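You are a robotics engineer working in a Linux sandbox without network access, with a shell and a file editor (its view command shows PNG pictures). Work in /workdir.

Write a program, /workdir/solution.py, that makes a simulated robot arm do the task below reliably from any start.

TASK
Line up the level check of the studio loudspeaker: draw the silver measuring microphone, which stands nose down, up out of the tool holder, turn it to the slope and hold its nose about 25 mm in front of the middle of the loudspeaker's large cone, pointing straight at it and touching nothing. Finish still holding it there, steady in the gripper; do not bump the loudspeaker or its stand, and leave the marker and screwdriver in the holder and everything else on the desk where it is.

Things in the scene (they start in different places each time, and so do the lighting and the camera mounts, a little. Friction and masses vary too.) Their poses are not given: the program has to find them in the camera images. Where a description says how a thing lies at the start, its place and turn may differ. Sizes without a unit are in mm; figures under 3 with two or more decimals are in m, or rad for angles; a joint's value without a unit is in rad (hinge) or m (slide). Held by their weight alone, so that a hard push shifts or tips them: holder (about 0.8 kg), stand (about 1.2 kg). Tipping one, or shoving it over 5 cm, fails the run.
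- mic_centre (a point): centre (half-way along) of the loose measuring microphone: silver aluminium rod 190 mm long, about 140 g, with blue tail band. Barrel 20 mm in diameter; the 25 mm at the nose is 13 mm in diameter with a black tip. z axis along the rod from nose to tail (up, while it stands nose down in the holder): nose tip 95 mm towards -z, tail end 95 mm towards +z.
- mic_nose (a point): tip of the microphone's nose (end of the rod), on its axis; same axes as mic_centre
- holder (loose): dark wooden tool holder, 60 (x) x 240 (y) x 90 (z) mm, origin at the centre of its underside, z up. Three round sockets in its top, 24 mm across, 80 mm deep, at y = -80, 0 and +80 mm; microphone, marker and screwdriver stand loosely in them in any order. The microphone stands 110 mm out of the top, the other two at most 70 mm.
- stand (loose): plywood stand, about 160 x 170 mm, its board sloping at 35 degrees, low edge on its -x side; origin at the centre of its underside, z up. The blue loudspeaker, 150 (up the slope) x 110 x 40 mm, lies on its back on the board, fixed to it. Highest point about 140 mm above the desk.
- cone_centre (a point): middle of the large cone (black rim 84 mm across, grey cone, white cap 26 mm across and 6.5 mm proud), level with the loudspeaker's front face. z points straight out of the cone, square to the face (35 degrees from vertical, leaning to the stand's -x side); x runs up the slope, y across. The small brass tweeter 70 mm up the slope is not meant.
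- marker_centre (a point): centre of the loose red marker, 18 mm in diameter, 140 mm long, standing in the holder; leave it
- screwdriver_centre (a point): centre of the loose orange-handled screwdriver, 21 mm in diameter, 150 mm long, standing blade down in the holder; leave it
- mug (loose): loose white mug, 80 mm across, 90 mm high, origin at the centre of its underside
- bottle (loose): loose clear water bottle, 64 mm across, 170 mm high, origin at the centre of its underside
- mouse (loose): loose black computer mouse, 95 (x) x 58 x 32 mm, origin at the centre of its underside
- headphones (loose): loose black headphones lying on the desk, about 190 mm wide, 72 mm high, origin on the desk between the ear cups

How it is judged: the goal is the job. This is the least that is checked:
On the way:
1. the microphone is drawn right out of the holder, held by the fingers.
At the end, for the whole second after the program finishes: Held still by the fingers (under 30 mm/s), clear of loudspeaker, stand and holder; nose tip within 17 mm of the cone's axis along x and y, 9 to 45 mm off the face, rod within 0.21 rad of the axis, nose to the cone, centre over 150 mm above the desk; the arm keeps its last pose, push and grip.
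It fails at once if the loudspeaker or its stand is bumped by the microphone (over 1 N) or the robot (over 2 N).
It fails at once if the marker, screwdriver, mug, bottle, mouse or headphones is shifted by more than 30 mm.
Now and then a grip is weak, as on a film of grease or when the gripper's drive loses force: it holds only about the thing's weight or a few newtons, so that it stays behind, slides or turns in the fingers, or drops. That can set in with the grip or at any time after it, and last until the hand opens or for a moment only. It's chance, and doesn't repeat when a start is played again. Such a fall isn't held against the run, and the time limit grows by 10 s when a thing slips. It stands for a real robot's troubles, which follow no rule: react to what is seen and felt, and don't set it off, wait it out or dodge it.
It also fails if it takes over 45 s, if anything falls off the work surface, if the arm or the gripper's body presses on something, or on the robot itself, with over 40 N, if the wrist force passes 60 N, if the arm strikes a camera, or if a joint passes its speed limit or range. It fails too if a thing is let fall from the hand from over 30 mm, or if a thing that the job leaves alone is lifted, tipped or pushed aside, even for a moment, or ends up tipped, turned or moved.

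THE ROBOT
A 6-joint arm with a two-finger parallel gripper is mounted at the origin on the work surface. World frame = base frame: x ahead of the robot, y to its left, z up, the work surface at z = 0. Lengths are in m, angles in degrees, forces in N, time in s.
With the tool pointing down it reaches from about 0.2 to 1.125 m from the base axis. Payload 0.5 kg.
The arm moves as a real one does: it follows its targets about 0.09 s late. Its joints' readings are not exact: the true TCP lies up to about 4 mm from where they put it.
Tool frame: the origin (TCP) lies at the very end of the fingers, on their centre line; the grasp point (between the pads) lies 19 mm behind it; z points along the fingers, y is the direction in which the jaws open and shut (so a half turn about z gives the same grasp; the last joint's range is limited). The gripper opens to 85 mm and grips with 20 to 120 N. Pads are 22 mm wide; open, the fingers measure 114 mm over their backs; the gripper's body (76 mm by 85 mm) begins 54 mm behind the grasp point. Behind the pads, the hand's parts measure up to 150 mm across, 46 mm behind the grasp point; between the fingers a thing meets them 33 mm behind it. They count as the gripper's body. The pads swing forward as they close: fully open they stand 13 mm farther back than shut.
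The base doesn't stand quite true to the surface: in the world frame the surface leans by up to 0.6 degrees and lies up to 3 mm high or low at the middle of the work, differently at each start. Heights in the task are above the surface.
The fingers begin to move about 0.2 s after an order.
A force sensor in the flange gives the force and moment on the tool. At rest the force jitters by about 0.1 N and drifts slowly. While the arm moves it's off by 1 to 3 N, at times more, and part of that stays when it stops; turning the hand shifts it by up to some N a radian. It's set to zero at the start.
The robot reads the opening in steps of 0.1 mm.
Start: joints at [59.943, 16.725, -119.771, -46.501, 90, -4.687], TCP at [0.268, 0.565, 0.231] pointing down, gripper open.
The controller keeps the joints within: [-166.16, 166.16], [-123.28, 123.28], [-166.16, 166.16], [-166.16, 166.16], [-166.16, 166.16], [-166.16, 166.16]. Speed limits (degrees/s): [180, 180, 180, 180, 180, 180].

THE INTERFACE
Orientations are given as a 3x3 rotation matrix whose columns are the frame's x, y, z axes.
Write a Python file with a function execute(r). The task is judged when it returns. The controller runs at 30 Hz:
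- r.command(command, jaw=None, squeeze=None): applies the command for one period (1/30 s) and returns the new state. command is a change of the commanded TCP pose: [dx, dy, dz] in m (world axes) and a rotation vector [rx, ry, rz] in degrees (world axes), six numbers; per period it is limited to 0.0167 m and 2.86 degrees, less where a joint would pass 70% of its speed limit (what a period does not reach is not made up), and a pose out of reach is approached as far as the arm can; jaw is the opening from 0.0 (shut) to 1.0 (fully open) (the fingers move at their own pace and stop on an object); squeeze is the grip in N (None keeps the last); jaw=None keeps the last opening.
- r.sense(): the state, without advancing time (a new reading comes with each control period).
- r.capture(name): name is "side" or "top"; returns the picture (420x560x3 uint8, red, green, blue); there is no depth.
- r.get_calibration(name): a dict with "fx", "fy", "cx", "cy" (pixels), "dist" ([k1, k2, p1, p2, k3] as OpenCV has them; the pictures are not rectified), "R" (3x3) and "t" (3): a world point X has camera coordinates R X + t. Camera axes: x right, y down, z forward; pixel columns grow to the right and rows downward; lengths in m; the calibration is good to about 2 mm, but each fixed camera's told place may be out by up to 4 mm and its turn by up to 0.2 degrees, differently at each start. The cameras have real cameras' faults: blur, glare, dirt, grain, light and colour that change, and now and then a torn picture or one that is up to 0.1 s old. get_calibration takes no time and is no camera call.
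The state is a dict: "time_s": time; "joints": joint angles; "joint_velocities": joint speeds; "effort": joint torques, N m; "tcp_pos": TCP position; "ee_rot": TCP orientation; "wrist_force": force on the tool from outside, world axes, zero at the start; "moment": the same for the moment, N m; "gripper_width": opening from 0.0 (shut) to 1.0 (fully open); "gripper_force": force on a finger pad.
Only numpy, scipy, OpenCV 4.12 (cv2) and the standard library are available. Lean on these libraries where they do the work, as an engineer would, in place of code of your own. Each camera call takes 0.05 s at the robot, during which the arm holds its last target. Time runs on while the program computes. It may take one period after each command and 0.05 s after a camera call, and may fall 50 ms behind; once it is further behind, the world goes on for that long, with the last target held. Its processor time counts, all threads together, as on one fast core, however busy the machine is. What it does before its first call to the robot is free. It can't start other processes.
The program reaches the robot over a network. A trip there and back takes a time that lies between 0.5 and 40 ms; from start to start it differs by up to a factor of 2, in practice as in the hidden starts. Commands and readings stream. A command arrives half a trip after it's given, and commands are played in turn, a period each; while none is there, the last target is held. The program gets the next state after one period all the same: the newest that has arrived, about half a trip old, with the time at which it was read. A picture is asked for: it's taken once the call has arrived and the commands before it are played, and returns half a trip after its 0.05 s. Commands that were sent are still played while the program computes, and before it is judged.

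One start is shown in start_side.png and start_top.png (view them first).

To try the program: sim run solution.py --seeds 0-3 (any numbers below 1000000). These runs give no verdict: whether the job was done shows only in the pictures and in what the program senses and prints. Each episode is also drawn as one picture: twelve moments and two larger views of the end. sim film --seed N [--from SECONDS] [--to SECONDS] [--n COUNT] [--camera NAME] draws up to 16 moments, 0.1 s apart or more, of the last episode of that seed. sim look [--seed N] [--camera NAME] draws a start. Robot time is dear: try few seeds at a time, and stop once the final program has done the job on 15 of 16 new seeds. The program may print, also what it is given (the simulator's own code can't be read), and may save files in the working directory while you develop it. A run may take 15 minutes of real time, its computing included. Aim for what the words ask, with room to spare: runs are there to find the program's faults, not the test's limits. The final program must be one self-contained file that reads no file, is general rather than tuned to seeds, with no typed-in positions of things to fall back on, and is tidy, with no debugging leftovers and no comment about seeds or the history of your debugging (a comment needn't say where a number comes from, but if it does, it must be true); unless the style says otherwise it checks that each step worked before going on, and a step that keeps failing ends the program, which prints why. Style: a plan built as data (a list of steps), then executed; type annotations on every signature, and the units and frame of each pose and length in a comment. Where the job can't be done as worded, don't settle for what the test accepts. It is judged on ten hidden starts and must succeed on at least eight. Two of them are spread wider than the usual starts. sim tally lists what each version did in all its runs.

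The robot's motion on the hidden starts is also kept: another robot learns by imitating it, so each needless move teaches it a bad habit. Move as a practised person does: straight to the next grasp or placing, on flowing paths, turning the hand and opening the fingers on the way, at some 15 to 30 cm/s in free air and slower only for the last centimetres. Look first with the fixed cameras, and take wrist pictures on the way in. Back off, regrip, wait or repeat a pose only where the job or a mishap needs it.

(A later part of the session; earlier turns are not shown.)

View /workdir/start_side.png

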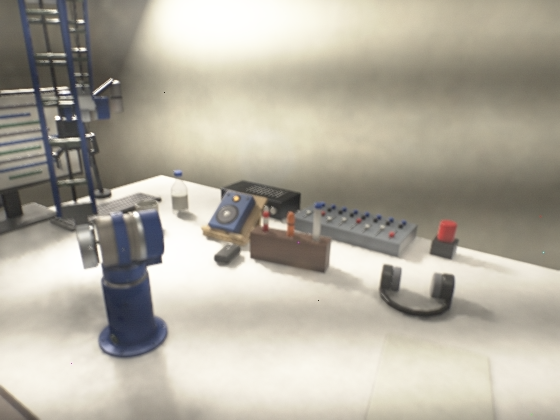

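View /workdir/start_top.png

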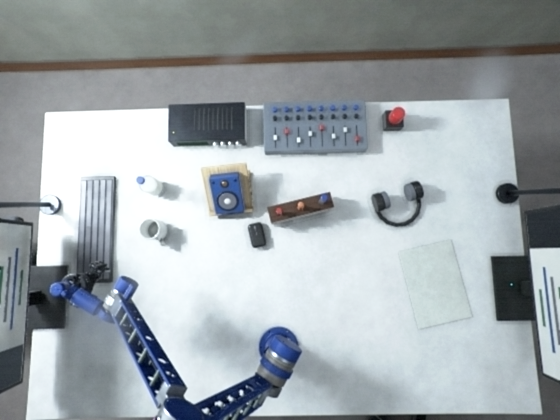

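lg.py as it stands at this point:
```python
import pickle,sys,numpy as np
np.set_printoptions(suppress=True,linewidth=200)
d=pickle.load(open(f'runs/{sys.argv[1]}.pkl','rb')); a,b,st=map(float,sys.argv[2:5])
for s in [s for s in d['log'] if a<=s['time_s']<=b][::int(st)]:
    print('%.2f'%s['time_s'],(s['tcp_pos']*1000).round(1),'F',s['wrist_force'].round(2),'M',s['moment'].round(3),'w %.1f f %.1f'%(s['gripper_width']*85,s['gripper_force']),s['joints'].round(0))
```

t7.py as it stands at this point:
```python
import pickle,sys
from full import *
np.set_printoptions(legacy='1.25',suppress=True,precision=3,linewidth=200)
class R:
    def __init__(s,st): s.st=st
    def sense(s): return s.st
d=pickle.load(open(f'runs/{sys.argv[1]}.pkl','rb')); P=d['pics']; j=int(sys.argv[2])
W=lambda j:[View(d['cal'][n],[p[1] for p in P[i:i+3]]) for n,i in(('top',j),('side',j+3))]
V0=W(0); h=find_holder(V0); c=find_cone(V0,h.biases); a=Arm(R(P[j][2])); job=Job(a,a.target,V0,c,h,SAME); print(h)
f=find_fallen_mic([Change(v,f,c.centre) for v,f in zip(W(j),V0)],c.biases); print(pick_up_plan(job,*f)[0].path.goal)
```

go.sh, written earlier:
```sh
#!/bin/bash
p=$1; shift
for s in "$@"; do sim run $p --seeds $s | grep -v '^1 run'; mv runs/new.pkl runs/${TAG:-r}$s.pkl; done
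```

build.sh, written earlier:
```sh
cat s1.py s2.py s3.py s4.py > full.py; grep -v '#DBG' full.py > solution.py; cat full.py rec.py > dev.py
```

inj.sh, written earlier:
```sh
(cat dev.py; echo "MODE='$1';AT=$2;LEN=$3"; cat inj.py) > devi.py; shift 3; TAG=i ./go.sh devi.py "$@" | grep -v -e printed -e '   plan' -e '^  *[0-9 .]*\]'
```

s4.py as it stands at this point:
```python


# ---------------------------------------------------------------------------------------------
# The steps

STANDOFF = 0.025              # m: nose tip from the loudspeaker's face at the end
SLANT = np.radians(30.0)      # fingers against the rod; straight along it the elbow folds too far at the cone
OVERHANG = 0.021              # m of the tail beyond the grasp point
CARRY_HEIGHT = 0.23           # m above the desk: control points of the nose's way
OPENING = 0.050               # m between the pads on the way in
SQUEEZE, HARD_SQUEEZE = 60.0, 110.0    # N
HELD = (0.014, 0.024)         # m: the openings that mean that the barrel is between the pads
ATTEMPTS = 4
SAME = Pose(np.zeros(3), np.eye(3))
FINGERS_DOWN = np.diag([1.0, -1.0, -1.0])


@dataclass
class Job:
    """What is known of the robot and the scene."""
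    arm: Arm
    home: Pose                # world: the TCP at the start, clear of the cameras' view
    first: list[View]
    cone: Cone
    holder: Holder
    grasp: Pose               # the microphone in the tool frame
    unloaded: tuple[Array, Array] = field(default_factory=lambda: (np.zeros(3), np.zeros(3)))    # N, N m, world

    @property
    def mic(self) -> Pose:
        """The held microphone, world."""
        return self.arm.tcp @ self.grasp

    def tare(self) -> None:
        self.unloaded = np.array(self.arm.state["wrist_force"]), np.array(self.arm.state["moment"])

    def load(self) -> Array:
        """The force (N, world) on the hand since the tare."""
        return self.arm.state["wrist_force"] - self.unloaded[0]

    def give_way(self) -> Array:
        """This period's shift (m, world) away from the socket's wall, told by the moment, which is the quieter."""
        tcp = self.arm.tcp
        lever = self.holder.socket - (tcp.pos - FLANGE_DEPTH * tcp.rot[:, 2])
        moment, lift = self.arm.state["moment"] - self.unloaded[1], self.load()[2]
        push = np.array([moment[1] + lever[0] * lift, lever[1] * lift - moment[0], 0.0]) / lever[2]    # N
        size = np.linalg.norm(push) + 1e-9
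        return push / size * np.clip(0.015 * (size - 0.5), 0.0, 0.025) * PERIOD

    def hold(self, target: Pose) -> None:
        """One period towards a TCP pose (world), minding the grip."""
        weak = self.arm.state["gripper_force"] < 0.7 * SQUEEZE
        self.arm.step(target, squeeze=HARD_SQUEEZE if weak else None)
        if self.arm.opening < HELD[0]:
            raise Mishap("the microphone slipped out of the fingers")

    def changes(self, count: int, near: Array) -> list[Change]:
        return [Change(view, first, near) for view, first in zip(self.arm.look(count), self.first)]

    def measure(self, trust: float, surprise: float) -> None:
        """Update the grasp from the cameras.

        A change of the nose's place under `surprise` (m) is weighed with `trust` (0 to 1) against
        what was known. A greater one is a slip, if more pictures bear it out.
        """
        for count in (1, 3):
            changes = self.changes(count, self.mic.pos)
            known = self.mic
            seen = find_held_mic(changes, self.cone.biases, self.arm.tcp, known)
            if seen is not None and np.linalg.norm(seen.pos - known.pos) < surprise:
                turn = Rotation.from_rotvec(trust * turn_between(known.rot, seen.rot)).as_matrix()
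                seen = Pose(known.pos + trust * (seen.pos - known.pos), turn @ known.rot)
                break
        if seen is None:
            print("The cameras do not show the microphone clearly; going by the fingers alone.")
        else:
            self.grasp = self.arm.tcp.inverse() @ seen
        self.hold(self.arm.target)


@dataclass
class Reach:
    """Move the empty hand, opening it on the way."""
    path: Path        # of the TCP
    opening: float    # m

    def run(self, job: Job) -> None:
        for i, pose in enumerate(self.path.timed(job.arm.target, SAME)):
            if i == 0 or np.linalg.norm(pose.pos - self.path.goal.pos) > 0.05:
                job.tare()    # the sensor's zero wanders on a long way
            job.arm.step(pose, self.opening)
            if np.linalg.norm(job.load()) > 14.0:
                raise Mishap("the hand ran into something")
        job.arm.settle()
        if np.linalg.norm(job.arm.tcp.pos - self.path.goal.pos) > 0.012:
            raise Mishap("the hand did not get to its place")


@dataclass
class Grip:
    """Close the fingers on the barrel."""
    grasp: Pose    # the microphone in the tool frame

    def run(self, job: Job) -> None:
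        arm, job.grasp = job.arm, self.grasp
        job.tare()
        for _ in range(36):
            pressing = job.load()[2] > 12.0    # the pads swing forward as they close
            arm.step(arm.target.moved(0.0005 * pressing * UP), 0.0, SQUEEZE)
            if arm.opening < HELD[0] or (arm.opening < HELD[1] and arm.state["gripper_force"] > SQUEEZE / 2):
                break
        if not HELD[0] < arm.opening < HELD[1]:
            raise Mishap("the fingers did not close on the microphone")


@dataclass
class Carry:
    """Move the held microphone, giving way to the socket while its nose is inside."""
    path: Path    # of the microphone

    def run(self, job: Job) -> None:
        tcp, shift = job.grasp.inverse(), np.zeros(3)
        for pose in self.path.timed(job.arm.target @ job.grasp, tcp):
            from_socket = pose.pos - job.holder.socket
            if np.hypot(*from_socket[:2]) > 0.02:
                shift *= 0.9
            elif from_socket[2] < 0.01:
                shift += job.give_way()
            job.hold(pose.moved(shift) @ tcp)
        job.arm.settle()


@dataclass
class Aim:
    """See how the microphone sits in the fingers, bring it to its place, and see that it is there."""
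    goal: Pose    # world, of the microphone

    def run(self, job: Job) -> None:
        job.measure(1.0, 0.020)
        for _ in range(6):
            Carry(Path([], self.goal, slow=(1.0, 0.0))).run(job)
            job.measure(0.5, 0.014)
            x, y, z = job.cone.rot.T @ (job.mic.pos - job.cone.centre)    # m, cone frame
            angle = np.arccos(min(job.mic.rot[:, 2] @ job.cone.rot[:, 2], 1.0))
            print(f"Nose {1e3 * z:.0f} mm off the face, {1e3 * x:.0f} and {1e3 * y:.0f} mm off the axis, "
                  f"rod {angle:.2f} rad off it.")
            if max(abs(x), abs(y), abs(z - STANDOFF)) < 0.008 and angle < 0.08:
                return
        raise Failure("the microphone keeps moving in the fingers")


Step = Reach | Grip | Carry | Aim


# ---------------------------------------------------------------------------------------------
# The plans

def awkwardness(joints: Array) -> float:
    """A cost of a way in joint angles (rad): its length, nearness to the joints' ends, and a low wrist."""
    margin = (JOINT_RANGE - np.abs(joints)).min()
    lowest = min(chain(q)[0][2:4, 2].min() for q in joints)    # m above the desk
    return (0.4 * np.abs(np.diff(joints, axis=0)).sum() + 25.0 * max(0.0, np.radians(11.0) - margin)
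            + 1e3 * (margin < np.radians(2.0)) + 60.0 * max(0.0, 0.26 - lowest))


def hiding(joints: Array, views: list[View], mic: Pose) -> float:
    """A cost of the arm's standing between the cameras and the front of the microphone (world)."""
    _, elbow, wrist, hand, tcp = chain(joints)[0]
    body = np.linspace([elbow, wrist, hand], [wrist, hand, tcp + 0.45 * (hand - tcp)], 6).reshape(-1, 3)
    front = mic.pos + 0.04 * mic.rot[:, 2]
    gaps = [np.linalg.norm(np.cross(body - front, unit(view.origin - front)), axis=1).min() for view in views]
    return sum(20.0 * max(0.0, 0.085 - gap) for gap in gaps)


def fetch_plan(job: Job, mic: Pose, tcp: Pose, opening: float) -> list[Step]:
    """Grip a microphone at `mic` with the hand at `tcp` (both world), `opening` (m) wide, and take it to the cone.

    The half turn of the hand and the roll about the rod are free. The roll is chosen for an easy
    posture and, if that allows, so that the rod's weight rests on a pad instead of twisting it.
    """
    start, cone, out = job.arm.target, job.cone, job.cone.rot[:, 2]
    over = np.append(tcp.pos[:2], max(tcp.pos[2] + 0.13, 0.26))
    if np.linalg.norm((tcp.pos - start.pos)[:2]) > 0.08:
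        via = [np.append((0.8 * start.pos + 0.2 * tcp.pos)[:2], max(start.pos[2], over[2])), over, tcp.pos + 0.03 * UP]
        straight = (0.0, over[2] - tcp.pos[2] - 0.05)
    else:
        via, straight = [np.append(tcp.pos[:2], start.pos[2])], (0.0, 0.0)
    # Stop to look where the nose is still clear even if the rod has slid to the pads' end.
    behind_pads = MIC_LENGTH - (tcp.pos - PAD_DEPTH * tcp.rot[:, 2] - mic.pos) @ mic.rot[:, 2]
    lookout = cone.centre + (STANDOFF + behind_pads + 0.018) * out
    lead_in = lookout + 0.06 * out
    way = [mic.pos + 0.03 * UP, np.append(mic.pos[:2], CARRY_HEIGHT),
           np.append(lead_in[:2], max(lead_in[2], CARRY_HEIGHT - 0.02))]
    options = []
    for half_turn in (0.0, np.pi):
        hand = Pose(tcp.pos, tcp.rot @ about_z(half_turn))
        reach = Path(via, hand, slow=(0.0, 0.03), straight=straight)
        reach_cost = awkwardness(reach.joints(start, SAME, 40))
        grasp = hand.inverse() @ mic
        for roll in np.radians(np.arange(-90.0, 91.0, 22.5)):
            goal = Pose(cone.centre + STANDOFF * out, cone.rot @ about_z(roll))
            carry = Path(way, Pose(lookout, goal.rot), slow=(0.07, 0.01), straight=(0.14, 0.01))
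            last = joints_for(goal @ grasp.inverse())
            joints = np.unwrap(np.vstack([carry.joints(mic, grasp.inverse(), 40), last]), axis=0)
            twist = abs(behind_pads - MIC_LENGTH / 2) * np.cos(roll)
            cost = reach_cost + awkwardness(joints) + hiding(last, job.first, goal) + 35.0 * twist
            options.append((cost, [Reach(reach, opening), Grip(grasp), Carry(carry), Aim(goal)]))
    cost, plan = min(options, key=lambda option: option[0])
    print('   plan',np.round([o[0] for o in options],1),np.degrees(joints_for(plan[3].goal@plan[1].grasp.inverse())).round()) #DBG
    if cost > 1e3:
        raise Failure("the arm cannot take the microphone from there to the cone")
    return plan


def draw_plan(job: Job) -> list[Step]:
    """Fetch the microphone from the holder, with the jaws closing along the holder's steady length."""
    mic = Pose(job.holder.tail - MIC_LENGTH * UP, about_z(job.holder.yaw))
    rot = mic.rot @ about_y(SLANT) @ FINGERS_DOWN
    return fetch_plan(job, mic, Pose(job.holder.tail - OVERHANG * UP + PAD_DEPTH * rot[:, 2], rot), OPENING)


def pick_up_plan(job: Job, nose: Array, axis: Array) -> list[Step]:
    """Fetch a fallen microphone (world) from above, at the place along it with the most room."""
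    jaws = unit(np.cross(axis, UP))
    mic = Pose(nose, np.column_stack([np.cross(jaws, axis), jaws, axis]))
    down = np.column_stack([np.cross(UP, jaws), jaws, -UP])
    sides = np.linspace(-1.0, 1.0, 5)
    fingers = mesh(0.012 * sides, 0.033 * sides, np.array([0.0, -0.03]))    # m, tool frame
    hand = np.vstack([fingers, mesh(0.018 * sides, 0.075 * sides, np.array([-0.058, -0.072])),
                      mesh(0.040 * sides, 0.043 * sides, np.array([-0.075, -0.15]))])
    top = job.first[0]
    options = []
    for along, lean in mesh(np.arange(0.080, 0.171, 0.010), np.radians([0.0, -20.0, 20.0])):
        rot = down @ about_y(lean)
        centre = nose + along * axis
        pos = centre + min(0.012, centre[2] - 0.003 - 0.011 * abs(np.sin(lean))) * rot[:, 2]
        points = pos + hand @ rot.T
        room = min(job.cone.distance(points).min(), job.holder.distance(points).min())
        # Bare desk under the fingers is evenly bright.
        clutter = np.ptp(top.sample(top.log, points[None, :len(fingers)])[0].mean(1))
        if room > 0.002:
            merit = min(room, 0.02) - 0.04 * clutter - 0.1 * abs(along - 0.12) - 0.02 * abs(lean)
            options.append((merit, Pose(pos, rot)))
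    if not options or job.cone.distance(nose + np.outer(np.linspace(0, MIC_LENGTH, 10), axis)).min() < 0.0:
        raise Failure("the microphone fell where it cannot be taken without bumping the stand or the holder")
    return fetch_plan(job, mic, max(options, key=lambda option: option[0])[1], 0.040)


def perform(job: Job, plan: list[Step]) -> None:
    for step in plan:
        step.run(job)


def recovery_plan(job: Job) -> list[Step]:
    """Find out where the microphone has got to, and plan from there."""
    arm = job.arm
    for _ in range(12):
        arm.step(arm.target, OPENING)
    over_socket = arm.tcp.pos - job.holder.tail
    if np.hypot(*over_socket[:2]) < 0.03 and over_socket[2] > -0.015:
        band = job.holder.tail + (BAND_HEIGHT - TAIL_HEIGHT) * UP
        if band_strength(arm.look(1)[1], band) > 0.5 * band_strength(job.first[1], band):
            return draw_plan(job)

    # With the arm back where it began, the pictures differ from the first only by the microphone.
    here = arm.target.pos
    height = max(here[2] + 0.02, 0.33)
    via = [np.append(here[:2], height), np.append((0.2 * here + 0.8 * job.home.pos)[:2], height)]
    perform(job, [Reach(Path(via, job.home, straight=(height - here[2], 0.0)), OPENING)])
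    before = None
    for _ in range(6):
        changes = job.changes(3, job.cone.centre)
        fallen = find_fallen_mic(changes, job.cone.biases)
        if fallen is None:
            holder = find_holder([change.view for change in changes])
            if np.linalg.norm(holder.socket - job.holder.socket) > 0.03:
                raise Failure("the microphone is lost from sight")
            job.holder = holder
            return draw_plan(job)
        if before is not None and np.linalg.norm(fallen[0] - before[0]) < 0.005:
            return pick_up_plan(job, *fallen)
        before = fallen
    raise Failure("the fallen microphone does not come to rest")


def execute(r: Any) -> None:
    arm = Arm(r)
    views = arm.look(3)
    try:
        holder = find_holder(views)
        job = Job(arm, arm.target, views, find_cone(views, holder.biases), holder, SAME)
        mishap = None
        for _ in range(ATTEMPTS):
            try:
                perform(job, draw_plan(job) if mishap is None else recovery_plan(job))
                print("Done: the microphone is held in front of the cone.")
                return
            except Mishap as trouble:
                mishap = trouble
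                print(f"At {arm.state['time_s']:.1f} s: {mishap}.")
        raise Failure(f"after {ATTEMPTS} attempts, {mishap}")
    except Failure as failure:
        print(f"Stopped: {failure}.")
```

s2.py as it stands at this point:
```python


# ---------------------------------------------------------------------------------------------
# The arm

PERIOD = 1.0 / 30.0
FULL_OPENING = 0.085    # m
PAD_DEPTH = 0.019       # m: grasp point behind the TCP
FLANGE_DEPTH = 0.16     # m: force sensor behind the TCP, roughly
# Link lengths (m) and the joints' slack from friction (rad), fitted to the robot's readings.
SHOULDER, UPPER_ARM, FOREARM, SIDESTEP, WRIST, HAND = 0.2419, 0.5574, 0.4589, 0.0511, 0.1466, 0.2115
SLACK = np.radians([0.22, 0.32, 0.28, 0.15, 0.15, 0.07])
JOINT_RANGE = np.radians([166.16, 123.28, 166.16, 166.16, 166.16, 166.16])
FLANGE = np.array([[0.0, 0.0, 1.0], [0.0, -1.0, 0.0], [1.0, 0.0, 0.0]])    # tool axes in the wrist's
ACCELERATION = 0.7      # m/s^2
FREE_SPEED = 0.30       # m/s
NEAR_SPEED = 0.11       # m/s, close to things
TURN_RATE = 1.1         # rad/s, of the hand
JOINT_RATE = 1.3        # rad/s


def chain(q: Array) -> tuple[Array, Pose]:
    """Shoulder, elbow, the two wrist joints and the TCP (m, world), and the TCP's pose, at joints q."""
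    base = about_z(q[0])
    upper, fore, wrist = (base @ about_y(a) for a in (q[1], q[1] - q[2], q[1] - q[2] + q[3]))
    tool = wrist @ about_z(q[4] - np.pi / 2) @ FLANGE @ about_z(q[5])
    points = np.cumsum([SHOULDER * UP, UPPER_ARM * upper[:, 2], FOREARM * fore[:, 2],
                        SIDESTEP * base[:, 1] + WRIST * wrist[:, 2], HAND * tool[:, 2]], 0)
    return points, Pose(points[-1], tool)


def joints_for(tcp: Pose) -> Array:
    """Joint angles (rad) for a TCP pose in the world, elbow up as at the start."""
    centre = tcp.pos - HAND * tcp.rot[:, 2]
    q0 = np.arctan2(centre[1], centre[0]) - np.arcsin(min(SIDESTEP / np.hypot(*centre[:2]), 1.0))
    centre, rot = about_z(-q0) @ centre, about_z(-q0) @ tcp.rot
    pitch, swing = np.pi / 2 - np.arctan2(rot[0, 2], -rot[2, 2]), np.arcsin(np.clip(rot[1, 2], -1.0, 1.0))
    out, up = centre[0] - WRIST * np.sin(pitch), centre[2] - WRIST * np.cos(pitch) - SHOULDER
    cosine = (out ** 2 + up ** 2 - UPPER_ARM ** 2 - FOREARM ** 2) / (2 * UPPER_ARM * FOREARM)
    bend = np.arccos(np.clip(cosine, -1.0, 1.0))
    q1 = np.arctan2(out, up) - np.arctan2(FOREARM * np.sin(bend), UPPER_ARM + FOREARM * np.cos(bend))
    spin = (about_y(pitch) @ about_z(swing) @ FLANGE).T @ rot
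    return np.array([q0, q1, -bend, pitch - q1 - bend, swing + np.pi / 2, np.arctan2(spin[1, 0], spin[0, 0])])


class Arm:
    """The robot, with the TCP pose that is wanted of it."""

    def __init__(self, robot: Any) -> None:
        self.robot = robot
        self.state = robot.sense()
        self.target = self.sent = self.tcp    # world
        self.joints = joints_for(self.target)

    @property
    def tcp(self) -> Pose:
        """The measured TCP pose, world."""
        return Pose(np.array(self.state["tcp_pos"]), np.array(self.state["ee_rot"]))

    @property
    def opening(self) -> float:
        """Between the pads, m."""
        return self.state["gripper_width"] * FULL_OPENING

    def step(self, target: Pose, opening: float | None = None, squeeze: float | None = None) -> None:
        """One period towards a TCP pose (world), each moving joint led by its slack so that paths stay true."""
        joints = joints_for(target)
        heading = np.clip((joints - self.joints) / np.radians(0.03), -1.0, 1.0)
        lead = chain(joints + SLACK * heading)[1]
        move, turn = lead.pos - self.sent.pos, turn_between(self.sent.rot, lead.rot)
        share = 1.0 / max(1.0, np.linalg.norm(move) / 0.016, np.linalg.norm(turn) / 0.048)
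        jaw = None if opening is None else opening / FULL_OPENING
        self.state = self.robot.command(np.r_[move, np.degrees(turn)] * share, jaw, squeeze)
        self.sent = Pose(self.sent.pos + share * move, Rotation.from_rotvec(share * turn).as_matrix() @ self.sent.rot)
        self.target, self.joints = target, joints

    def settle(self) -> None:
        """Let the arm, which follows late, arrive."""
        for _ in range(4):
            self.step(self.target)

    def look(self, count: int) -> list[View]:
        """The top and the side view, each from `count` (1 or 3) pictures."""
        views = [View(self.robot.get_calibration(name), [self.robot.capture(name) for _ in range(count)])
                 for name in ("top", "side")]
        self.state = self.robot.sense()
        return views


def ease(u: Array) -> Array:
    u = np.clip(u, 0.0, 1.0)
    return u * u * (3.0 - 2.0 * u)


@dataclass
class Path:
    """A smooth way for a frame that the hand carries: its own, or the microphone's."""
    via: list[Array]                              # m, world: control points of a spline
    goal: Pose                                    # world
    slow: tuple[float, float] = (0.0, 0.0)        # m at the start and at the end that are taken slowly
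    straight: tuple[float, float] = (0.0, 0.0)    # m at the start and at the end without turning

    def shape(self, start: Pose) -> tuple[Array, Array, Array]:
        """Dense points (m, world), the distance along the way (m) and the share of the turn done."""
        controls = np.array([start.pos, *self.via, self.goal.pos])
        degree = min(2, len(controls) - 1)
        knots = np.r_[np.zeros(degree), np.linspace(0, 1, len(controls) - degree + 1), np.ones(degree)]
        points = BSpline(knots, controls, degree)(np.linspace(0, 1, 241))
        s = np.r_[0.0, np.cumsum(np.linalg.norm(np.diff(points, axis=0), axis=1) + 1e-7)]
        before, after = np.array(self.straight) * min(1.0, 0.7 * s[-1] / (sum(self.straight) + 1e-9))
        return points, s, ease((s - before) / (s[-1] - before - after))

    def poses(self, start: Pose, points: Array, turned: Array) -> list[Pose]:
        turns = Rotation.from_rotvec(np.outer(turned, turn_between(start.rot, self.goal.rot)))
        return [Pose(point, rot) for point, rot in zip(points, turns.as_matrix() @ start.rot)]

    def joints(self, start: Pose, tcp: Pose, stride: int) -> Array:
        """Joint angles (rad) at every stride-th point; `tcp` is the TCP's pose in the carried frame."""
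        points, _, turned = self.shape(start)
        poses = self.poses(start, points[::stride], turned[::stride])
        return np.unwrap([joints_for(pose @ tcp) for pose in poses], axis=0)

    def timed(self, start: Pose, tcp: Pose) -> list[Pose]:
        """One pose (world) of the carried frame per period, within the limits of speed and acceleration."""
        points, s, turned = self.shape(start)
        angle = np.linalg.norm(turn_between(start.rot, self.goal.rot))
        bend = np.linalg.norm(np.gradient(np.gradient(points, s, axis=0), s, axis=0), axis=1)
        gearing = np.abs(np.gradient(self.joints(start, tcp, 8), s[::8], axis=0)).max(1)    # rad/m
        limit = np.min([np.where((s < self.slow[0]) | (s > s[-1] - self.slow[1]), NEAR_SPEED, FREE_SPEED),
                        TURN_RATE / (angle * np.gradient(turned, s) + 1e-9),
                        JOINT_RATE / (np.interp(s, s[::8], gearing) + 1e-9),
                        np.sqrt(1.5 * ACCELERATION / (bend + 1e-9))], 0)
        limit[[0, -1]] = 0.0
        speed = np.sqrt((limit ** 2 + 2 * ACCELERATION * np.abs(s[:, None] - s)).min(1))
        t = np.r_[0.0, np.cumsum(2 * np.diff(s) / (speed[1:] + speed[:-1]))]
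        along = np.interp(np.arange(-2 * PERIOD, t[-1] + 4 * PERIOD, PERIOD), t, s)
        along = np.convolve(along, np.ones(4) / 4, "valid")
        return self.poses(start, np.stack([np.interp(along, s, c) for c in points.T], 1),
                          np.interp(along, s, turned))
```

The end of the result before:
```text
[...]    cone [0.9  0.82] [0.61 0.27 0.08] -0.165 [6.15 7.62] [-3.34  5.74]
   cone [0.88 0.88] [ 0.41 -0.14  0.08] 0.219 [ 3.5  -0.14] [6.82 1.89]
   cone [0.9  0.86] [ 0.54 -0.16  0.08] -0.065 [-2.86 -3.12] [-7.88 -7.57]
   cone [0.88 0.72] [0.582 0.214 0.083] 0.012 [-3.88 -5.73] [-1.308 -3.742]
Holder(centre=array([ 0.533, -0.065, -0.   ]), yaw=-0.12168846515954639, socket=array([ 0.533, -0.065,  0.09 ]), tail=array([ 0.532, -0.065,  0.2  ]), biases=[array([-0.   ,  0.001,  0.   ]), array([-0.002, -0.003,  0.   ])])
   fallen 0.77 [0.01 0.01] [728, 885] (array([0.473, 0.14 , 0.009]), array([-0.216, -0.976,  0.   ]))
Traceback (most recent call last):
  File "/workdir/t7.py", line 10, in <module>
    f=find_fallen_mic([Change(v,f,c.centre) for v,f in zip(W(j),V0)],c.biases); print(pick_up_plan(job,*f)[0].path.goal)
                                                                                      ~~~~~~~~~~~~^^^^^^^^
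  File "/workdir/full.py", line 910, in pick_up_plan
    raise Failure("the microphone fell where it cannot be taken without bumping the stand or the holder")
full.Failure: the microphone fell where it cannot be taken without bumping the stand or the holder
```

```bash
cd /workdir; python3 - <<'E'
s=open('s4.py').read()
s=s.replace('''        weak = self.arm.state["gripper_force"] < 0.7 * SQUEEZE
        self.arm.step(target, squeeze=HARD_SQUEEZE if weak else None)
''','''        self.arm.step(target)
''').replace("SQUEEZE, HARD_SQUEEZE = 60.0, 110.0    # N","SQUEEZE = 60.0                # N")
open('s4.py','w').write(s)
E
sh build.sh; wc -l s?.py; TAG=c ./go.sh dev.py 31 | grep -v -e printed; sh inj.sh open 2.4 10 34 35;  sh inj.sh open 2.0 10 24
```

```text
  341 s1.py
  139 s2.py
  185 s3.py
  302 s4.py
  967 total
seed 31: ran (12.37 s, 0.32 s of it while the program computed)
  peaks (forces smoothed over 0.04 s; joint_speed as a share of its limit): {'wrist_N': 2.68, 'joint_speed': 0.28}
       cone [0.88 0.22] [0.4876 0.2713 0.0826] -0.177 [-17.111    2.1809] [-17.111    2.1809]
       plan [   7.6    6.7    7.2    7.4    7.2    6.7    6.     5.1    4.2 2096.
     2086.5 2077.8 2069.8 2062.3 2055.3 2048.5 2041.3 2033.3] [  47.   10. -136.  -44.   47.  -18.]
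       held 588 [ 0.011   0.9255 -1.1526 -0.8039] 1
       held 508 [ 0.0057 -0.5963  0.6325 -4.2302] 1
    Nose 25 mm off the face, -3 and -1 mm off the axis, rod 0.00 rad off it.
    Done: the microphone is held in front of the cone.
seed 31 drawn, picture: /workdir/pics/film_44_31.png
seed 34: ran (13.56 s, 0.68 s of it while the program computed)
  peaks (forces smoothed over 0.04 s; joint_speed as a share of its limit): {'wrist_N': 3.0, 'joint_speed': 0.38}
       cone [0.87 0.82] [ 0.4425 -0.0928  0.0835] 0.195 [-5.882   1.0668] [ 0.1244 -1.2012]
    At 6.8 s: the microphone slipped out of the fingers.
       fallen 0.75 [0.022 0.016] [956, 1045] (array([ 0.3775, -0.1544,  0.0159]), array([-0.9994,  0.0048,  0.0335]))
       fallen 0.74 [0.022 0.016] [963, 1048] (array([ 0.3775, -0.1544,  0.0159]), array([-0.9994,  0.0053,  0.0335]))
    Stopped: the arm cannot take the microphone from there to the cone.
seed 34 drawn, picture: /workdir/pics/film_45_34.png
seed 35: ran (22.08 s, 0.8 s of it while the program computed)
  peaks (forces smoothed over 0.04 s; joint_speed as a share of its limit): {'wrist_N': 5.03, 'joint_speed': 0.44}
       cone [0.9 0.8] [0.5508 0.2456 0.0826] 0.189 [-9.606 -7.389] [-15.2831  -5.1595]
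    At 8.2 s: the microphone slipped out of the fingers.
       fallen 0.8 [0.01 0.01] [1464, 1369] (array([0.4517, 0.2183, 0.0086]), array([-0.8633,  0.5047,  0.    ]))
       fallen 0.8 [0.01 0.01] [1461, 1366] (array([0.4517, 0.2183, 0.0086]), array([-0.863 ,  0.5052,  0.    ]))
       held 602 [-0.0002 -6.4852 -3.742   6.1487] 1
       held 452 [-0.0028  0.3823 -0.303  -3.3666] 1
    Nose 24 mm off the face, 2 and -0 mm off the axis, rod 0.00 rad off it.
    Done: the microphone is held in front of the cone.
seed 35 drawn, picture: /workdir/pics/film_46_35.png
seed 24: ran (30.71 s, 1.33 s of it while the program computed)
  peaks (forces smoothed over 0.04 s; joint_speed as a share of its limit): {'wrist_N': 55.74, 'joint_speed': 0.42}
       cone [0.89 0.72] [0.5917 0.2569 0.0844] -0.225 [ 6.666  -2.1632] [-0.2081 -6.8581]
    At 8.3 s: the microphone slipped out of the fingers.
       fallen 0.65 [0.034 0.034] [784, 1081] (array([0.5111, 0.0347, 0.0344]), array([-0.9931, -0.1172,  0.    ]))
       fallen 0.66 [0.034 0.034] [787, 1101] (array([0.5111, 0.035 , 0.0344]), array([-0.993, -0.118,  0.   ]))
    At 15.8 s: the hand ran into something.
       fallen 0.44 [0.04  0.028] [742, 773] (array([0.5022, 0.0597, 0.0275]), array([-0.9783, -0.1961,  0.0674]))
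       fallen 0.44 [0.04  0.028] [777, 793] (array([0.5023, 0.0599, 0.0275]), array([-0.9778, -0.1982,  0.0674]))
       held 497 [ 0.0702  1.263  -4.7625  7.1243] 4
       held 625 [-0.0252 -0.1596 -3.4554  0.5896] 1
    Nose 23 mm off the face, 0 and -1 mm off the axis, rod 0.01 rad off it.
    Done: the microphone is held in front of the cone.
seed 24 drawn, picture: /workdir/pics/film_47_24.png
```

```bash
cd /workdir; python3 lg.py i24 14.8 16.8 2 | cut -c1-110; python3 lg.py i35 15 17.5 3 | cut -c1-110; sim film --seed 24 --from 14.5 --to 18 --n 8; sed -i 's/^f=find/import traceback\nf=find/' t7.py; python3 t7.py i34 6 2>&1 | head -8; sim tally | tail -5
```

View /workdir/pics/film_47_24.png

View /workdir/pics/film_46_35.png

```text
14.80 [390.2  62.3 229.9] F [ 0.94  2.45 -0.69] M [-0.008 -0.003 -0.066] w 40.0 f 0.0 [   2.   -5. -146.  -52.
14.87 [394.3  46.9 218.7] F [1.84 1.38 0.46] M [-0.041  0.006 -0.045] w 40.0 f 0.0 [  -1.   -3. -146.  -54.   
14.93 [397.5  34.4 204.7] F [ 1.97  1.53 -0.69] M [-0.036 -0.017 -0.067] w 40.0 f 0.0 [  -2.   -0. -147.  -58.
15.00 [399.8  25.8 188.4] F [ 0.81  1.76 -0.23] M [-0.039  0.001 -0.071] w 40.0 f 0.0 [  -4.    3. -148.  -62.
15.07 [401.   21.6 170.1] F [1.06 1.16 0.54] M [-0.068 -0.004 -0.079] w 40.0 f 0.0 [  -4.    6. -149.  -66.   
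15.13 [401.2  21.2 150.6] F [1.86 2.28 0.7 ] M [ 0.011  0.018 -0.073] w 40.0 f 0.0 [  -4.   10. -150.  -71.   
15.20 [401.1  21.3 130.7] F [3.03 1.21 1.12] M [ 0.004 -0.015 -0.066] w 40.0 f 0.0 [  -4.   14. -151.  -76.   
15.27 [401.   21.3 111.3] F [2.66 1.92 0.1 ] M [ 0.005  0.006 -0.069] w 40.0 f 0.0 [  -4.   18. -152.  -80.   
15.33 [400.8  21.3  93.1] F [1.91 2.08 0.41] M [ 0.016  0.009 -0.074] w 40.0 f 0.0 [  -4.   22. -153.  -85.   
15.40 [400.5  21.3  77.5] F [ 2.36  1.45 -1.33] M [ 0.009  0.018 -0.053] w 40.0 f 0.0 [  -4.   25. -153.  -89.
15.47 [400.3  21.3  65. ] F [ 1.77  3.29 -0.51] M [ 0.014  0.007 -0.069] w 40.0 f 0.0 [  -4.   28. -153.  -92.
15.53 [400.3  21.3  55.4] F [1.72 2.79 0.21] M [ 0.011  0.008 -0.048] w 40.0 f 0.0 [  -4.   30. -154.  -94.   
15.60 [400.8  21.3  47.8] F [ 2.11  2.03 -0.15] M [ 0.018  0.016 -0.089] w 40.0 f 0.0 [  -4.   32. -154.  -96.
15.67 [401.6  21.2  40.9] F [2.32 2.32 0.3 ] M [ 0.01  -0.014 -0.051] w 40.0 f 0.0 [  -4.   33. -154.  -98.   
15.73 [401.8  21.2  34.3] F [ 1.78  1.42 -0.54] M [ 0.002  0.006 -0.06 ] w 40.0 f 0.0 [  -4.   35. -154.  -99.
15.80 [403.2  21.2  32.1] F [-12.62   2.18  52.92] M [ 0.407  2.672 -0.037] w 40.0 f 26.2 [  -4.   36. -154. -
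15.87 [404.   21.2  32.1] F [-12.69   0.99  52.97] M [ 0.393  2.577 -0.061] w 40.0 f 26.6 [  -4.   36. -154. -
15.93 [404.   21.2  32.1] F [-11.61   1.18  51.24] M [ 0.387  2.396 -0.044] w 40.0 f 25.7 [  -4.   36. -154. -
16.00 [404.   21.2  32.1] F [-11.79   1.    51.2 ] M [ 0.367  2.398 -0.05 ] w 40.0 f 25.6 [  -4.   36. -154. -
16.07 [404.2  20.7  31.4] F [2.32 0.01 6.78] M [-0.181 -0.156 -0.082] w 47.1 f 3.2 [  -4.   36. -154. -101.   
16.13 [403.7  20.8  30.8] F [ 1.21 -1.81 12.06] M [-0.257  0.052 -0.033] w 50.0 f 6.0 [  -4.   36. -154. -101.
16.20 [403.7  20.8  30.8] F [ 1.19 -1.87 11.73] M [-0.307  0.007 -0.037] w 50.0 f 5.8 [  -4.   36. -154. -101.
16.27 [403.7  20.8  30.8] F [ 1.52 -1.58 11.73] M [-0.279 -0.002 -0.032] w 50.0 f 5.9 [  -4.   36. -154. -101.
16.33 [403.6  20.8  30.9] F [ 4.01 -0.29 10.07] M [-0.124 -0.457 -0.118] w 50.0 f 5.1 [  -4.   36. -154. -101.
16.40 [401.8  21.2  30.9] F [ 1.69  2.11 -0.06] M [ 0.014 -0.023 -0.066] w 50.0 f 0.0 [  -4.   36. -154. -100.
16.47 [400.2  21.3  33. ] F [ 2.11  1.46 -1.06] M [ 0.008  0.027 -0.057] w 50.0 f 0.0 [  -4.   35. -154.  -99.
16.53 [399.9  21.4  38.9] F [ 0.79  1.83 -1.07] M [ 0.141  0.05  -0.051] w 50.0 f 0.5 [  -4.   34. -154.  -97.
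16.60 [401.   21.5  48.8] F [ 1.58  0.59 -0.3 ] M [-0.008 -0.026 -0.066] w 50.0 f 0.0 [  -4.   31. -153.  -95.
16.67 [401.3  22.1  62.1] F [0.59 2.79 0.09] M [ 0.009 -0.008 -0.045] w 50.0 f 0.0 [  -4.   28. -153.  -92.   
16.73 [400.8  23.   78.4] F [-0.35  2.01  0.1 ] M [-0.002 -0.009 -0.06 ] w 50.0 f 0.0 [  -4.   25. -153.  -88.
16.80 [400.3  24.6  97.2] F [ 0.33  2.3  -0.4 ] M [-0.018  0.004 -0.057] w 50.0 f 0.0 [  -4.   20. -152.  -83.
15.02 [349.7 278.9  20.5] F [-1.79  1.37  0.68] M [ 0.105  0.103 -0.026] w 40.0 f 0.0 [  32.   37. -148.  -95.
15.12 [350.2 279.2  11.5] F [-2.53  3.1  -0.04] M [ 0.108  0.111 -0.027] w 40.0 f 0.0 [  32.   38. -148.  -97.
15.22 [349.2 278.4   6.1] F [-2.37  2.12 -0.16] M [ 0.067  0.099 -0.009] w 40.0 f 0.0 [  32.   39. -148.  -97.
15.32 [349.2 278.3   5.7] F [-2.54  2.27  0.08] M [ 0.091  0.111 -0.005] w 40.0 f 0.0 [  32.   39. -148.  -97.
15.42 [349.3 278.2   5.7] F [-2.27  2.39  0.55] M [ 0.082  0.073 -0.036] w 40.0 f 0.0 [  32.   39. -148.  -97.
15.52 [349.3 278.4   5.3] F [-2.36  2.21  0.28] M [ 0.084  0.109 -0.031] w 40.0 f 0.0 [  32.   40. -148.  -97.
15.62 [349.3 279.1   4.8] F [-2.    2.54  0.54] M [ 0.126  0.063 -0.024] w 30.5 f 0.1 [  32.   40. -148.  -97.
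15.72 [349.3 279.5   4.8] F [-3.13  1.96  1.99] M [ 0.051  0.182 -0.01 ] w 17.7 f 60.0 [  32.   40. -148.  -98
15.82 [349.3 279.7   4.8] F [-2.01  1.83  2.52] M [ 0.008  0.07  -0.022] w 17.7 f 59.9 [  32.   40. -148.  -98
15.92 [348.5 279.4   4.8] F [-1.72  2.47 -0.71] M [ 0.083  0.092 -0.024] w 17.7 f 59.5 [  32.   40. -148.  -97
16.02 [347.7 279.    9.6] F [-1.39  2.69 -2.14] M [ 0.121  0.117 -0.019] w 17.7 f 59.5 [  32.   38. -148.  -96
16.12 [348.4 279.5  20.7] F [-2.    2.46 -0.91] M [ 0.13   0.087 -0.023] w 17.7 f 59.5 [  32.   36. -148.  -94
16.22 [348.7 279.8  32.3] F [-2.47  3.56 -1.83] M [ 0.118  0.12  -0.014] w 17.7 f 59.5 [  32.   34. -148.  -92
16.32 [348.5 279.7  43.5] F [-2.98  3.65 -1.06] M [ 0.103  0.134 -0.027] w 17.7 f 59.5 [  32.   32. -148.  -90
16.42 [349.1 280.1  54.8] F [-2.79  2.62 -0.66] M [ 0.117  0.122 -0.031] w 17.7 f 59.5 [  32.   30. -148.  -88
16.52 [349.2 280.1  65.9] F [-2.55  2.55 -1.39] M [ 0.099  0.147 -0.047] w 17.7 f 59.5 [  32.   28. -147.  -85
16.62 [348.8 279.9  78. ] F [-1.8   2.44 -1.44] M [ 0.101  0.115 -0.008] w 17.7 f 59.5 [  32.   26. -147.  -83
16.72 [348.3 279.5  94.6] F [-2.28  3.56 -0.86] M [ 0.135  0.123 -0.009] w 17.7 f 59.5 [  32.   22. -147.  -79
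16.82 [348.3 279.6 117.1] F [-1.87  1.88 -0.5 ] M [ 0.096  0.131 -0.027] w 17.7 f 59.5 [  32.   18. -146.  -74
16.92 [348.8 279.9 139.2] F [-2.41  2.71 -0.6 ] M [ 0.142  0.12  -0.022] w 17.7 f 59.5 [  32.   14. -145.  -70
17.02 [346.8 276.9 154.5] F [-1.95  2.3  -2.1 ] M [ 0.139  0.111 -0.013] w 17.7 f 59.5 [  32.   11. -144.  -64
17.12 [343.9 271.8 166.9] F [-2.3   2.64 -1.06] M [ 0.165  0.031 -0.004] w 17.7 f 59.5 [  32.    9. -142.  -56
17.22 [340.6 266.5 178.2] F [-2.48  3.32 -1.55] M [ 0.229  0.001 -0.034] w 17.7 f 59.5 [  32.    7. -140.  -48
17.32 [337.9 260.2 189.1] F [-1.09  3.74 -2.55] M [ 0.288 -0.058  0.012] w 17.7 f 59.5 [  33.    6. -138.  -40
17.42 [336.  253.2 200.3] F [-1.41  4.43 -1.18] M [ 0.333 -0.101 -0.012] w 17.7 f 59.5 [  33.    5. -135.  -33
picture: /workdir/pics/part_0_24.png
   cone [0.87 0.82] [ 0.443 -0.093  0.083] 0.195 [-5.882  1.067] [ 0.124 -1.201]
Holder(centre=array([ 0.519,  0.202, -0.   ]), yaw=0.061362615159546365, socket=array([0.514, 0.282, 0.09 ]), tail=array([0.512, 0.28 , 0.2  ]), biases=[array([-0.,  0.,  0.]), array([-0.   , -0.001,  0.   ])])
   fallen 0.75 [0.022 0.016] [956, 1045] (array([ 0.378, -0.154,  0.016]), array([-0.999,  0.005,  0.034]))
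   plan [2046.4 2045.5 2046.1 2046.7 2047.2 2047.1 2046.6 2045.9 2069.5 2021.9 2021.  2021.6 2022.2 2022.7 2022.6 2022.1 2021.3 2045. ] [ -37.   22. -120.   22.  113.  -27.]
Traceback (most recent call last):
  File "/workdir/t7.py", line 11, in <module>
    f=find_fallen_mic([Change(v,f,c.centre) for v,f in zip(W(j),V0)],c.biases); print(pick_up_plan(job,*f)[0].path.goal)
                                                                                      ~~~~~~~~~~~~^^^^^^^^
version 8, devi.py: 1 runs, on seeds 33; peak wrist force 3 N, highest fall 185 mm, largest shift of a thing to be left alone 0 mm
version 9, dev.py: 1 runs, on seeds 31; peak wrist force 3 N, highest fall 0 mm, largest shift of a thing to be left alone 1 mm
version 10, devi.py: 2 runs, on seeds 34-35; peak wrist force 5 N, highest fall 129 mm, largest shift of a thing to be left alone 1 mm
version 11, devi.py: 1 runs, on seeds 24; peak wrist force 56 N, highest fall 164 mm, largest shift of a thing to be left alone 6 mm
The program as it stands hasn't run.
```

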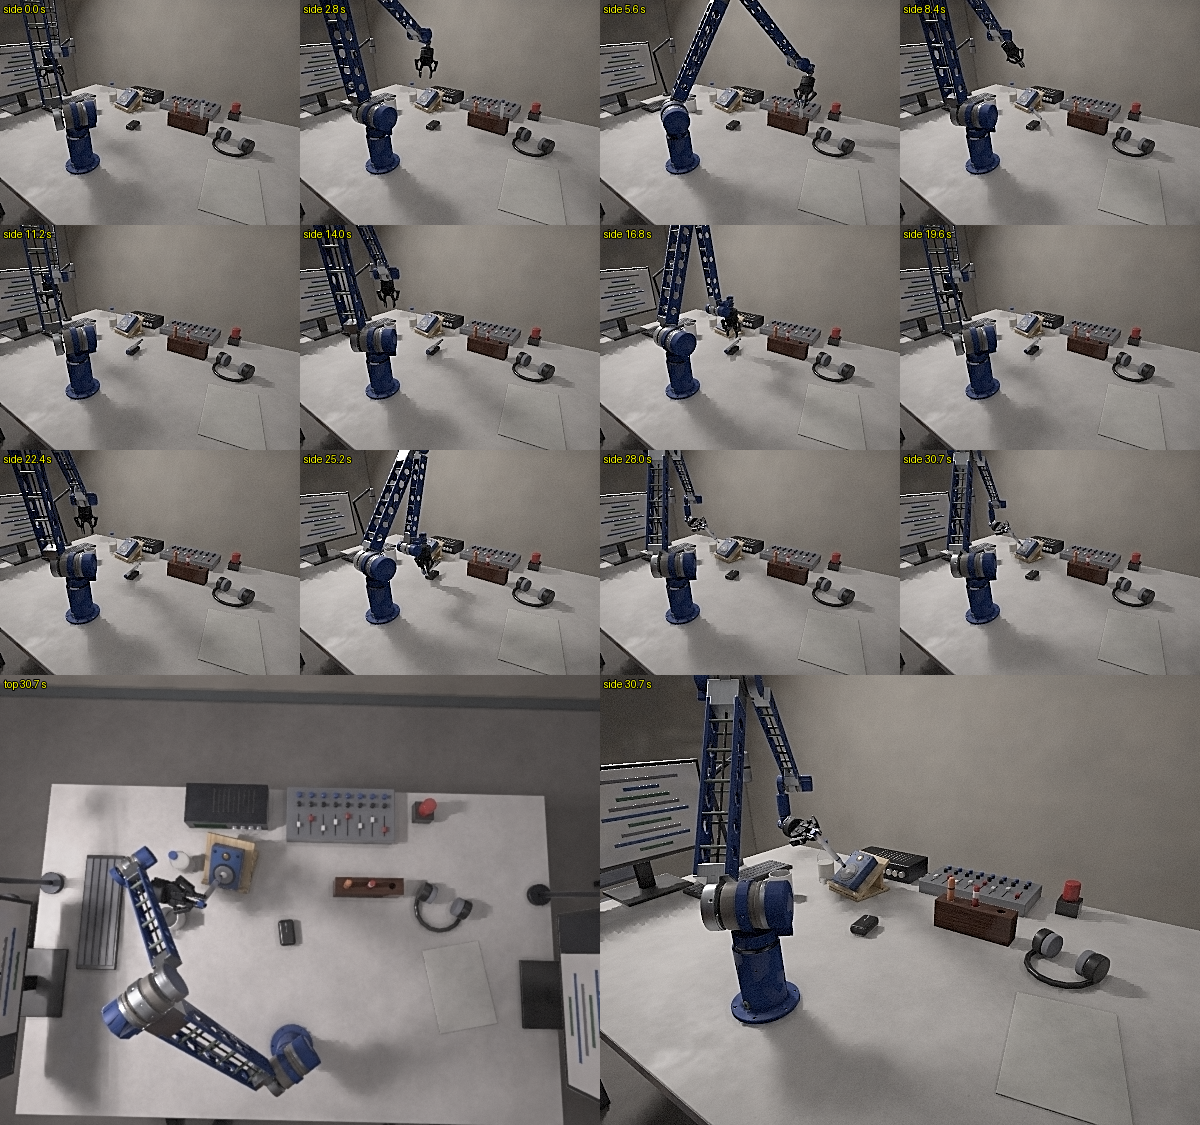

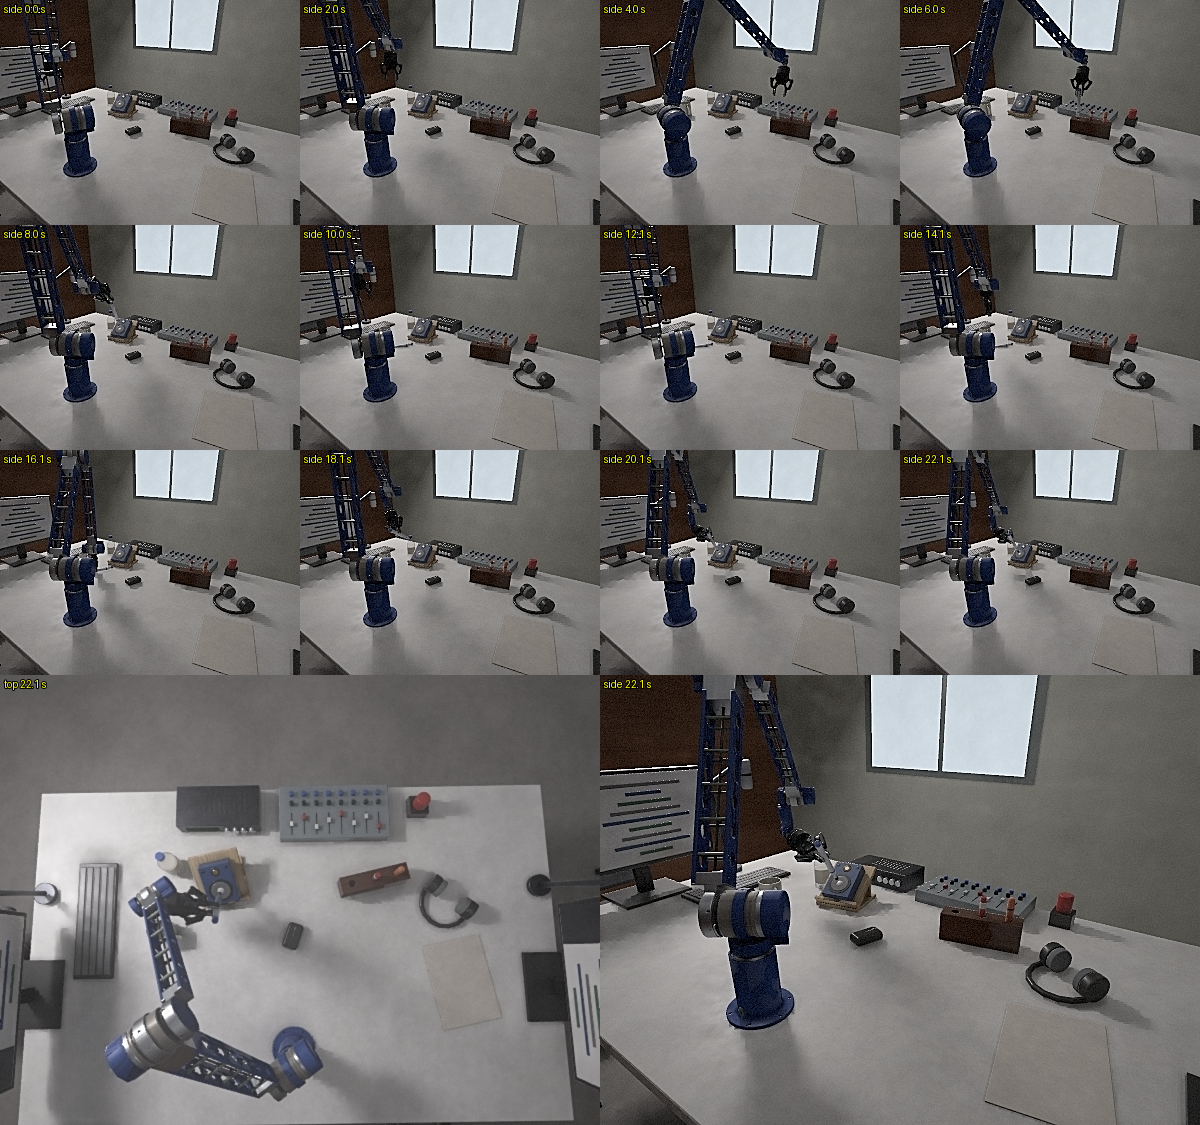

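```bash
cd /workdir; cat > sub.py <<'E'
def sub(f,*pairs):
    s=open(f).read()
    for a,b in pairs:
        if isinstance(a,tuple): i=s.index(a[0]); a=s[i:s.index(a[1],i)]
        assert a in s,a
        s=s.replace(a,b)
    open(f,'w').write(s)
E
python3 - <<'E'
from sub import sub
sub('s2.py',("    straight: tuple[float, float] = (0.0, 0.0)    # m at the start and at the end without turning\n","    straight: tuple[float, float] = (0.0, 0.0)    # m at the start and at the end without turning\n    slow_speed: float = NEAR_SPEED                # m/s\n"),("), NEAR_SPEED, FREE_SPEED)","), self.slow_speed, FREE_SPEED)"))
sub('s4.py',('''                raise Mishap("the hand ran into something")''','''                job.arm.step(job.arm.tcp.moved(0.005 * unit(job.load())))
                raise Mishap("the hand ran into something")'''),
("job.load()) > 14.0","job.load()) > 10.0"),
("tcp: Pose, opening: float)","tcp: Pose, opening: float, speed: float)"),
('''    """Grip a microphone at `mic` with the hand at `tcp` (both world), `opening` (m) wide, and take it to the cone.

''','''    """Grip a microphone at `mic` with the hand at `tcp` (both world), and take it to the cone.

    The hand comes in `opening` (m) wide and covers the last stretch at `speed` (m/s).
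'''),
("slow=(0.0, 0.03), straight=straight)","slow=(0.0, 0.035), straight=straight, slow_speed=speed)"),("rot), OPENING)\n","rot), OPENING, NEAR_SPEED)\n"),("[1], 0.040)","[1], 0.040, 0.03)"),
("min(0.012, centre[2]","min(0.008, centre[2]"),
(("        # Bare desk","            options.append((merit"),'''        # The dark things on the desk, such as the mouse, show as how far the first picture falls below the desk.
        clutter = max(0.0, desk - top.sample(top.log, points[None, :len(fingers)])[0].mean(1).min())
        folded = max(0.0, -joints_for(Pose(pos, rot))[2] - np.radians(155.0))
        if room > 0.002:
            merit = min(room, 0.02) - 0.04 * clutter - 0.1 * abs(along - 0.12) - 0.02 * abs(lean) - 0.5 * folded
'''),
("    top = job.first[0]\n","""    top = job.first[0]
    desk = np.median(top.sample(top.log, nose + mesh(0.15 * sides, 0.15 * sides, np.zeros(1))[None]).mean(2))
"""))
E
sh build.sh; sh inj.sh open 2.4 10 34;  sh inj.sh open 2.0 10 24; sh inj.sh open 1.6 1 36;  sh inj.sh open 2.6 2 37; sh inj.sh open 0.9 10 38
```

```text
seed 34: ran (23.84 s, 1.11 s of it while the program computed)
  peaks (forces smoothed over 0.04 s; joint_speed as a share of its limit): {'wrist_N': 5.47, 'joint_speed': 0.43}
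       cone [0.87 0.82] [ 0.4425 -0.0928  0.0835] 0.195 [-5.882   1.0668] [ 0.1244 -1.2012]
    At 6.9 s: the microphone slipped out of the fingers.
       fallen 0.76 [0.016 0.022] [934, 1259] (array([ 0.3777, -0.1944,  0.021 ]), array([-0.9994, -0.0091, -0.0335]))
       fallen 0.76 [0.016 0.022] [927, 1270] (array([ 0.3776, -0.1944,  0.021 ]), array([-0.9994, -0.0088, -0.0335]))
       held 566 [-0.0578 -1.8324  6.4321 14.5101] 4
       held 314 [ 0.0227  0.7507  1.1277 -0.7922] 4
    Nose 23 mm off the face, 2 and 0 mm off the axis, rod 0.01 rad off it.
    Done: the microphone is held in front of the cone.
seed 34 drawn, picture: /workdir/pics/film_48_34.png
seed 24: ran (23.68 s, 0.95 s of it while the program computed)
  peaks (forces smoothed over 0.04 s; joint_speed as a share of its limit): {'wrist_N': 5.01, 'joint_speed': 0.32}
       cone [0.89 0.72] [0.5917 0.2569 0.0844] -0.225 [ 6.666  -2.1632] [-0.2081 -6.8581]
    At 8.3 s: the microphone slipped out of the fingers.
       fallen 0.68 [0.01 0.01] [536, 510] (array([ 0.3156, -0.0496,  0.0104]), array([0.9937, 0.112 , 0.    ]))
       fallen 0.68 [0.01 0.01] [512, 491] (array([ 0.3157, -0.0498,  0.0104]), array([0.9935, 0.1142, 0.    ]))
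    At 17.6 s: the fingers did not close on the microphone.
       fallen 0.77 [0.028 0.034] [-7, 104] (array([0.2173, 0.0195, 0.035 ]), array([ 0.2101, -0.9771, -0.0338]))
    Stopped: the microphone is lost from sight.
seed 24 drawn, picture: /workdir/pics/film_49_24.png
seed 36: ran (9.82 s, 0.25 s of it while the program computed)
  peaks (forces smoothed over 0.04 s; joint_speed as a share of its limit): {'wrist_N': 2.17, 'joint_speed': 0.3}
       cone [0.89 0.88] [ 0.5418 -0.1793  0.085 ] 0.182 [3.849  6.9108] [0.7512 2.4777]
       held 352 [ 0.0009  2.3096 -3.7106  3.1773] 1
       held 497 [-0.0148  1.9664 -1.7983  2.0789] 1
    Nose 22 mm off the face, -3 and 4 mm off the axis, rod 0.01 rad off it.
    Done: the microphone is held in front of the cone.
seed 36 drawn, picture: /workdir/pics/film_50_36.png
seed 37: ran (11.24 s, 0.38 s of it while the program computed)
  peaks (forces smoothed over 0.04 s; joint_speed as a share of its limit): {'wrist_N': 4.13, 'joint_speed': 0.3}
       cone [0.86 0.79] [0.5136 0.1015 0.0836] -0.228 [-5.468  0.962] [3.1503 5.118 ]
       held 836 [ 0.0217 -2.9844  2.417   8.7521] 4
       held 663 [ 0.0298 -1.7762  3.5307  2.0823] 1
    Nose 23 mm off the face, -3 and 2 mm off the axis, rod 0.02 rad off it.
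    Done: the microphone is held in front of the cone.
seed 37 drawn, picture: /workdir/pics/film_51_37.png
seed 38: ran (22.97 s, 1.39 s of it while the program computed)
  peaks (forces smoothed over 0.04 s; joint_speed as a share of its limit): {'wrist_N': 5.57, 'joint_speed': 0.4}
       cone [0.88 0.85] [ 0.5626 -0.264   0.0849] -0.001 [6.46  2.029] [-1.6265 -0.3594]
    At 5.6 s: the microphone slipped out of the fingers.
       fallen 0.87 [0.01 0.01] [263, 481] (array([0.3022, 0.3376, 0.0109]), array([-0.1947, -0.9809,  0.    ]))
       fallen 0.85 [0.01 0.01] [472, 650] (array([0.2691, 0.3423, 0.0109]), array([-0.1266, -0.992 ,  0.    ]))
       fallen 0.87 [0.01 0.01] [364, 577] (array([0.2822, 0.3417, 0.0109]), array([-0.1892, -0.9819,  0.    ]))
       fallen 0.85 [0.01 0.01] [437, 535] (array([0.2796, 0.3443, 0.0109]), array([-0.185 , -0.9827,  0.    ]))
       held 372 [-0.0094 -1.2375  3.3896 -3.5779] 2
       held 233 [ 0.009  -0.196   1.4869  0.0405] 4
    Nose 23 mm off the face, 1 and 2 mm off the axis, rod 0.01 rad off it.
    Done: the microphone is held in front of the cone.
seed 38 drawn, picture: /workdir/pics/film_52_38.png
```

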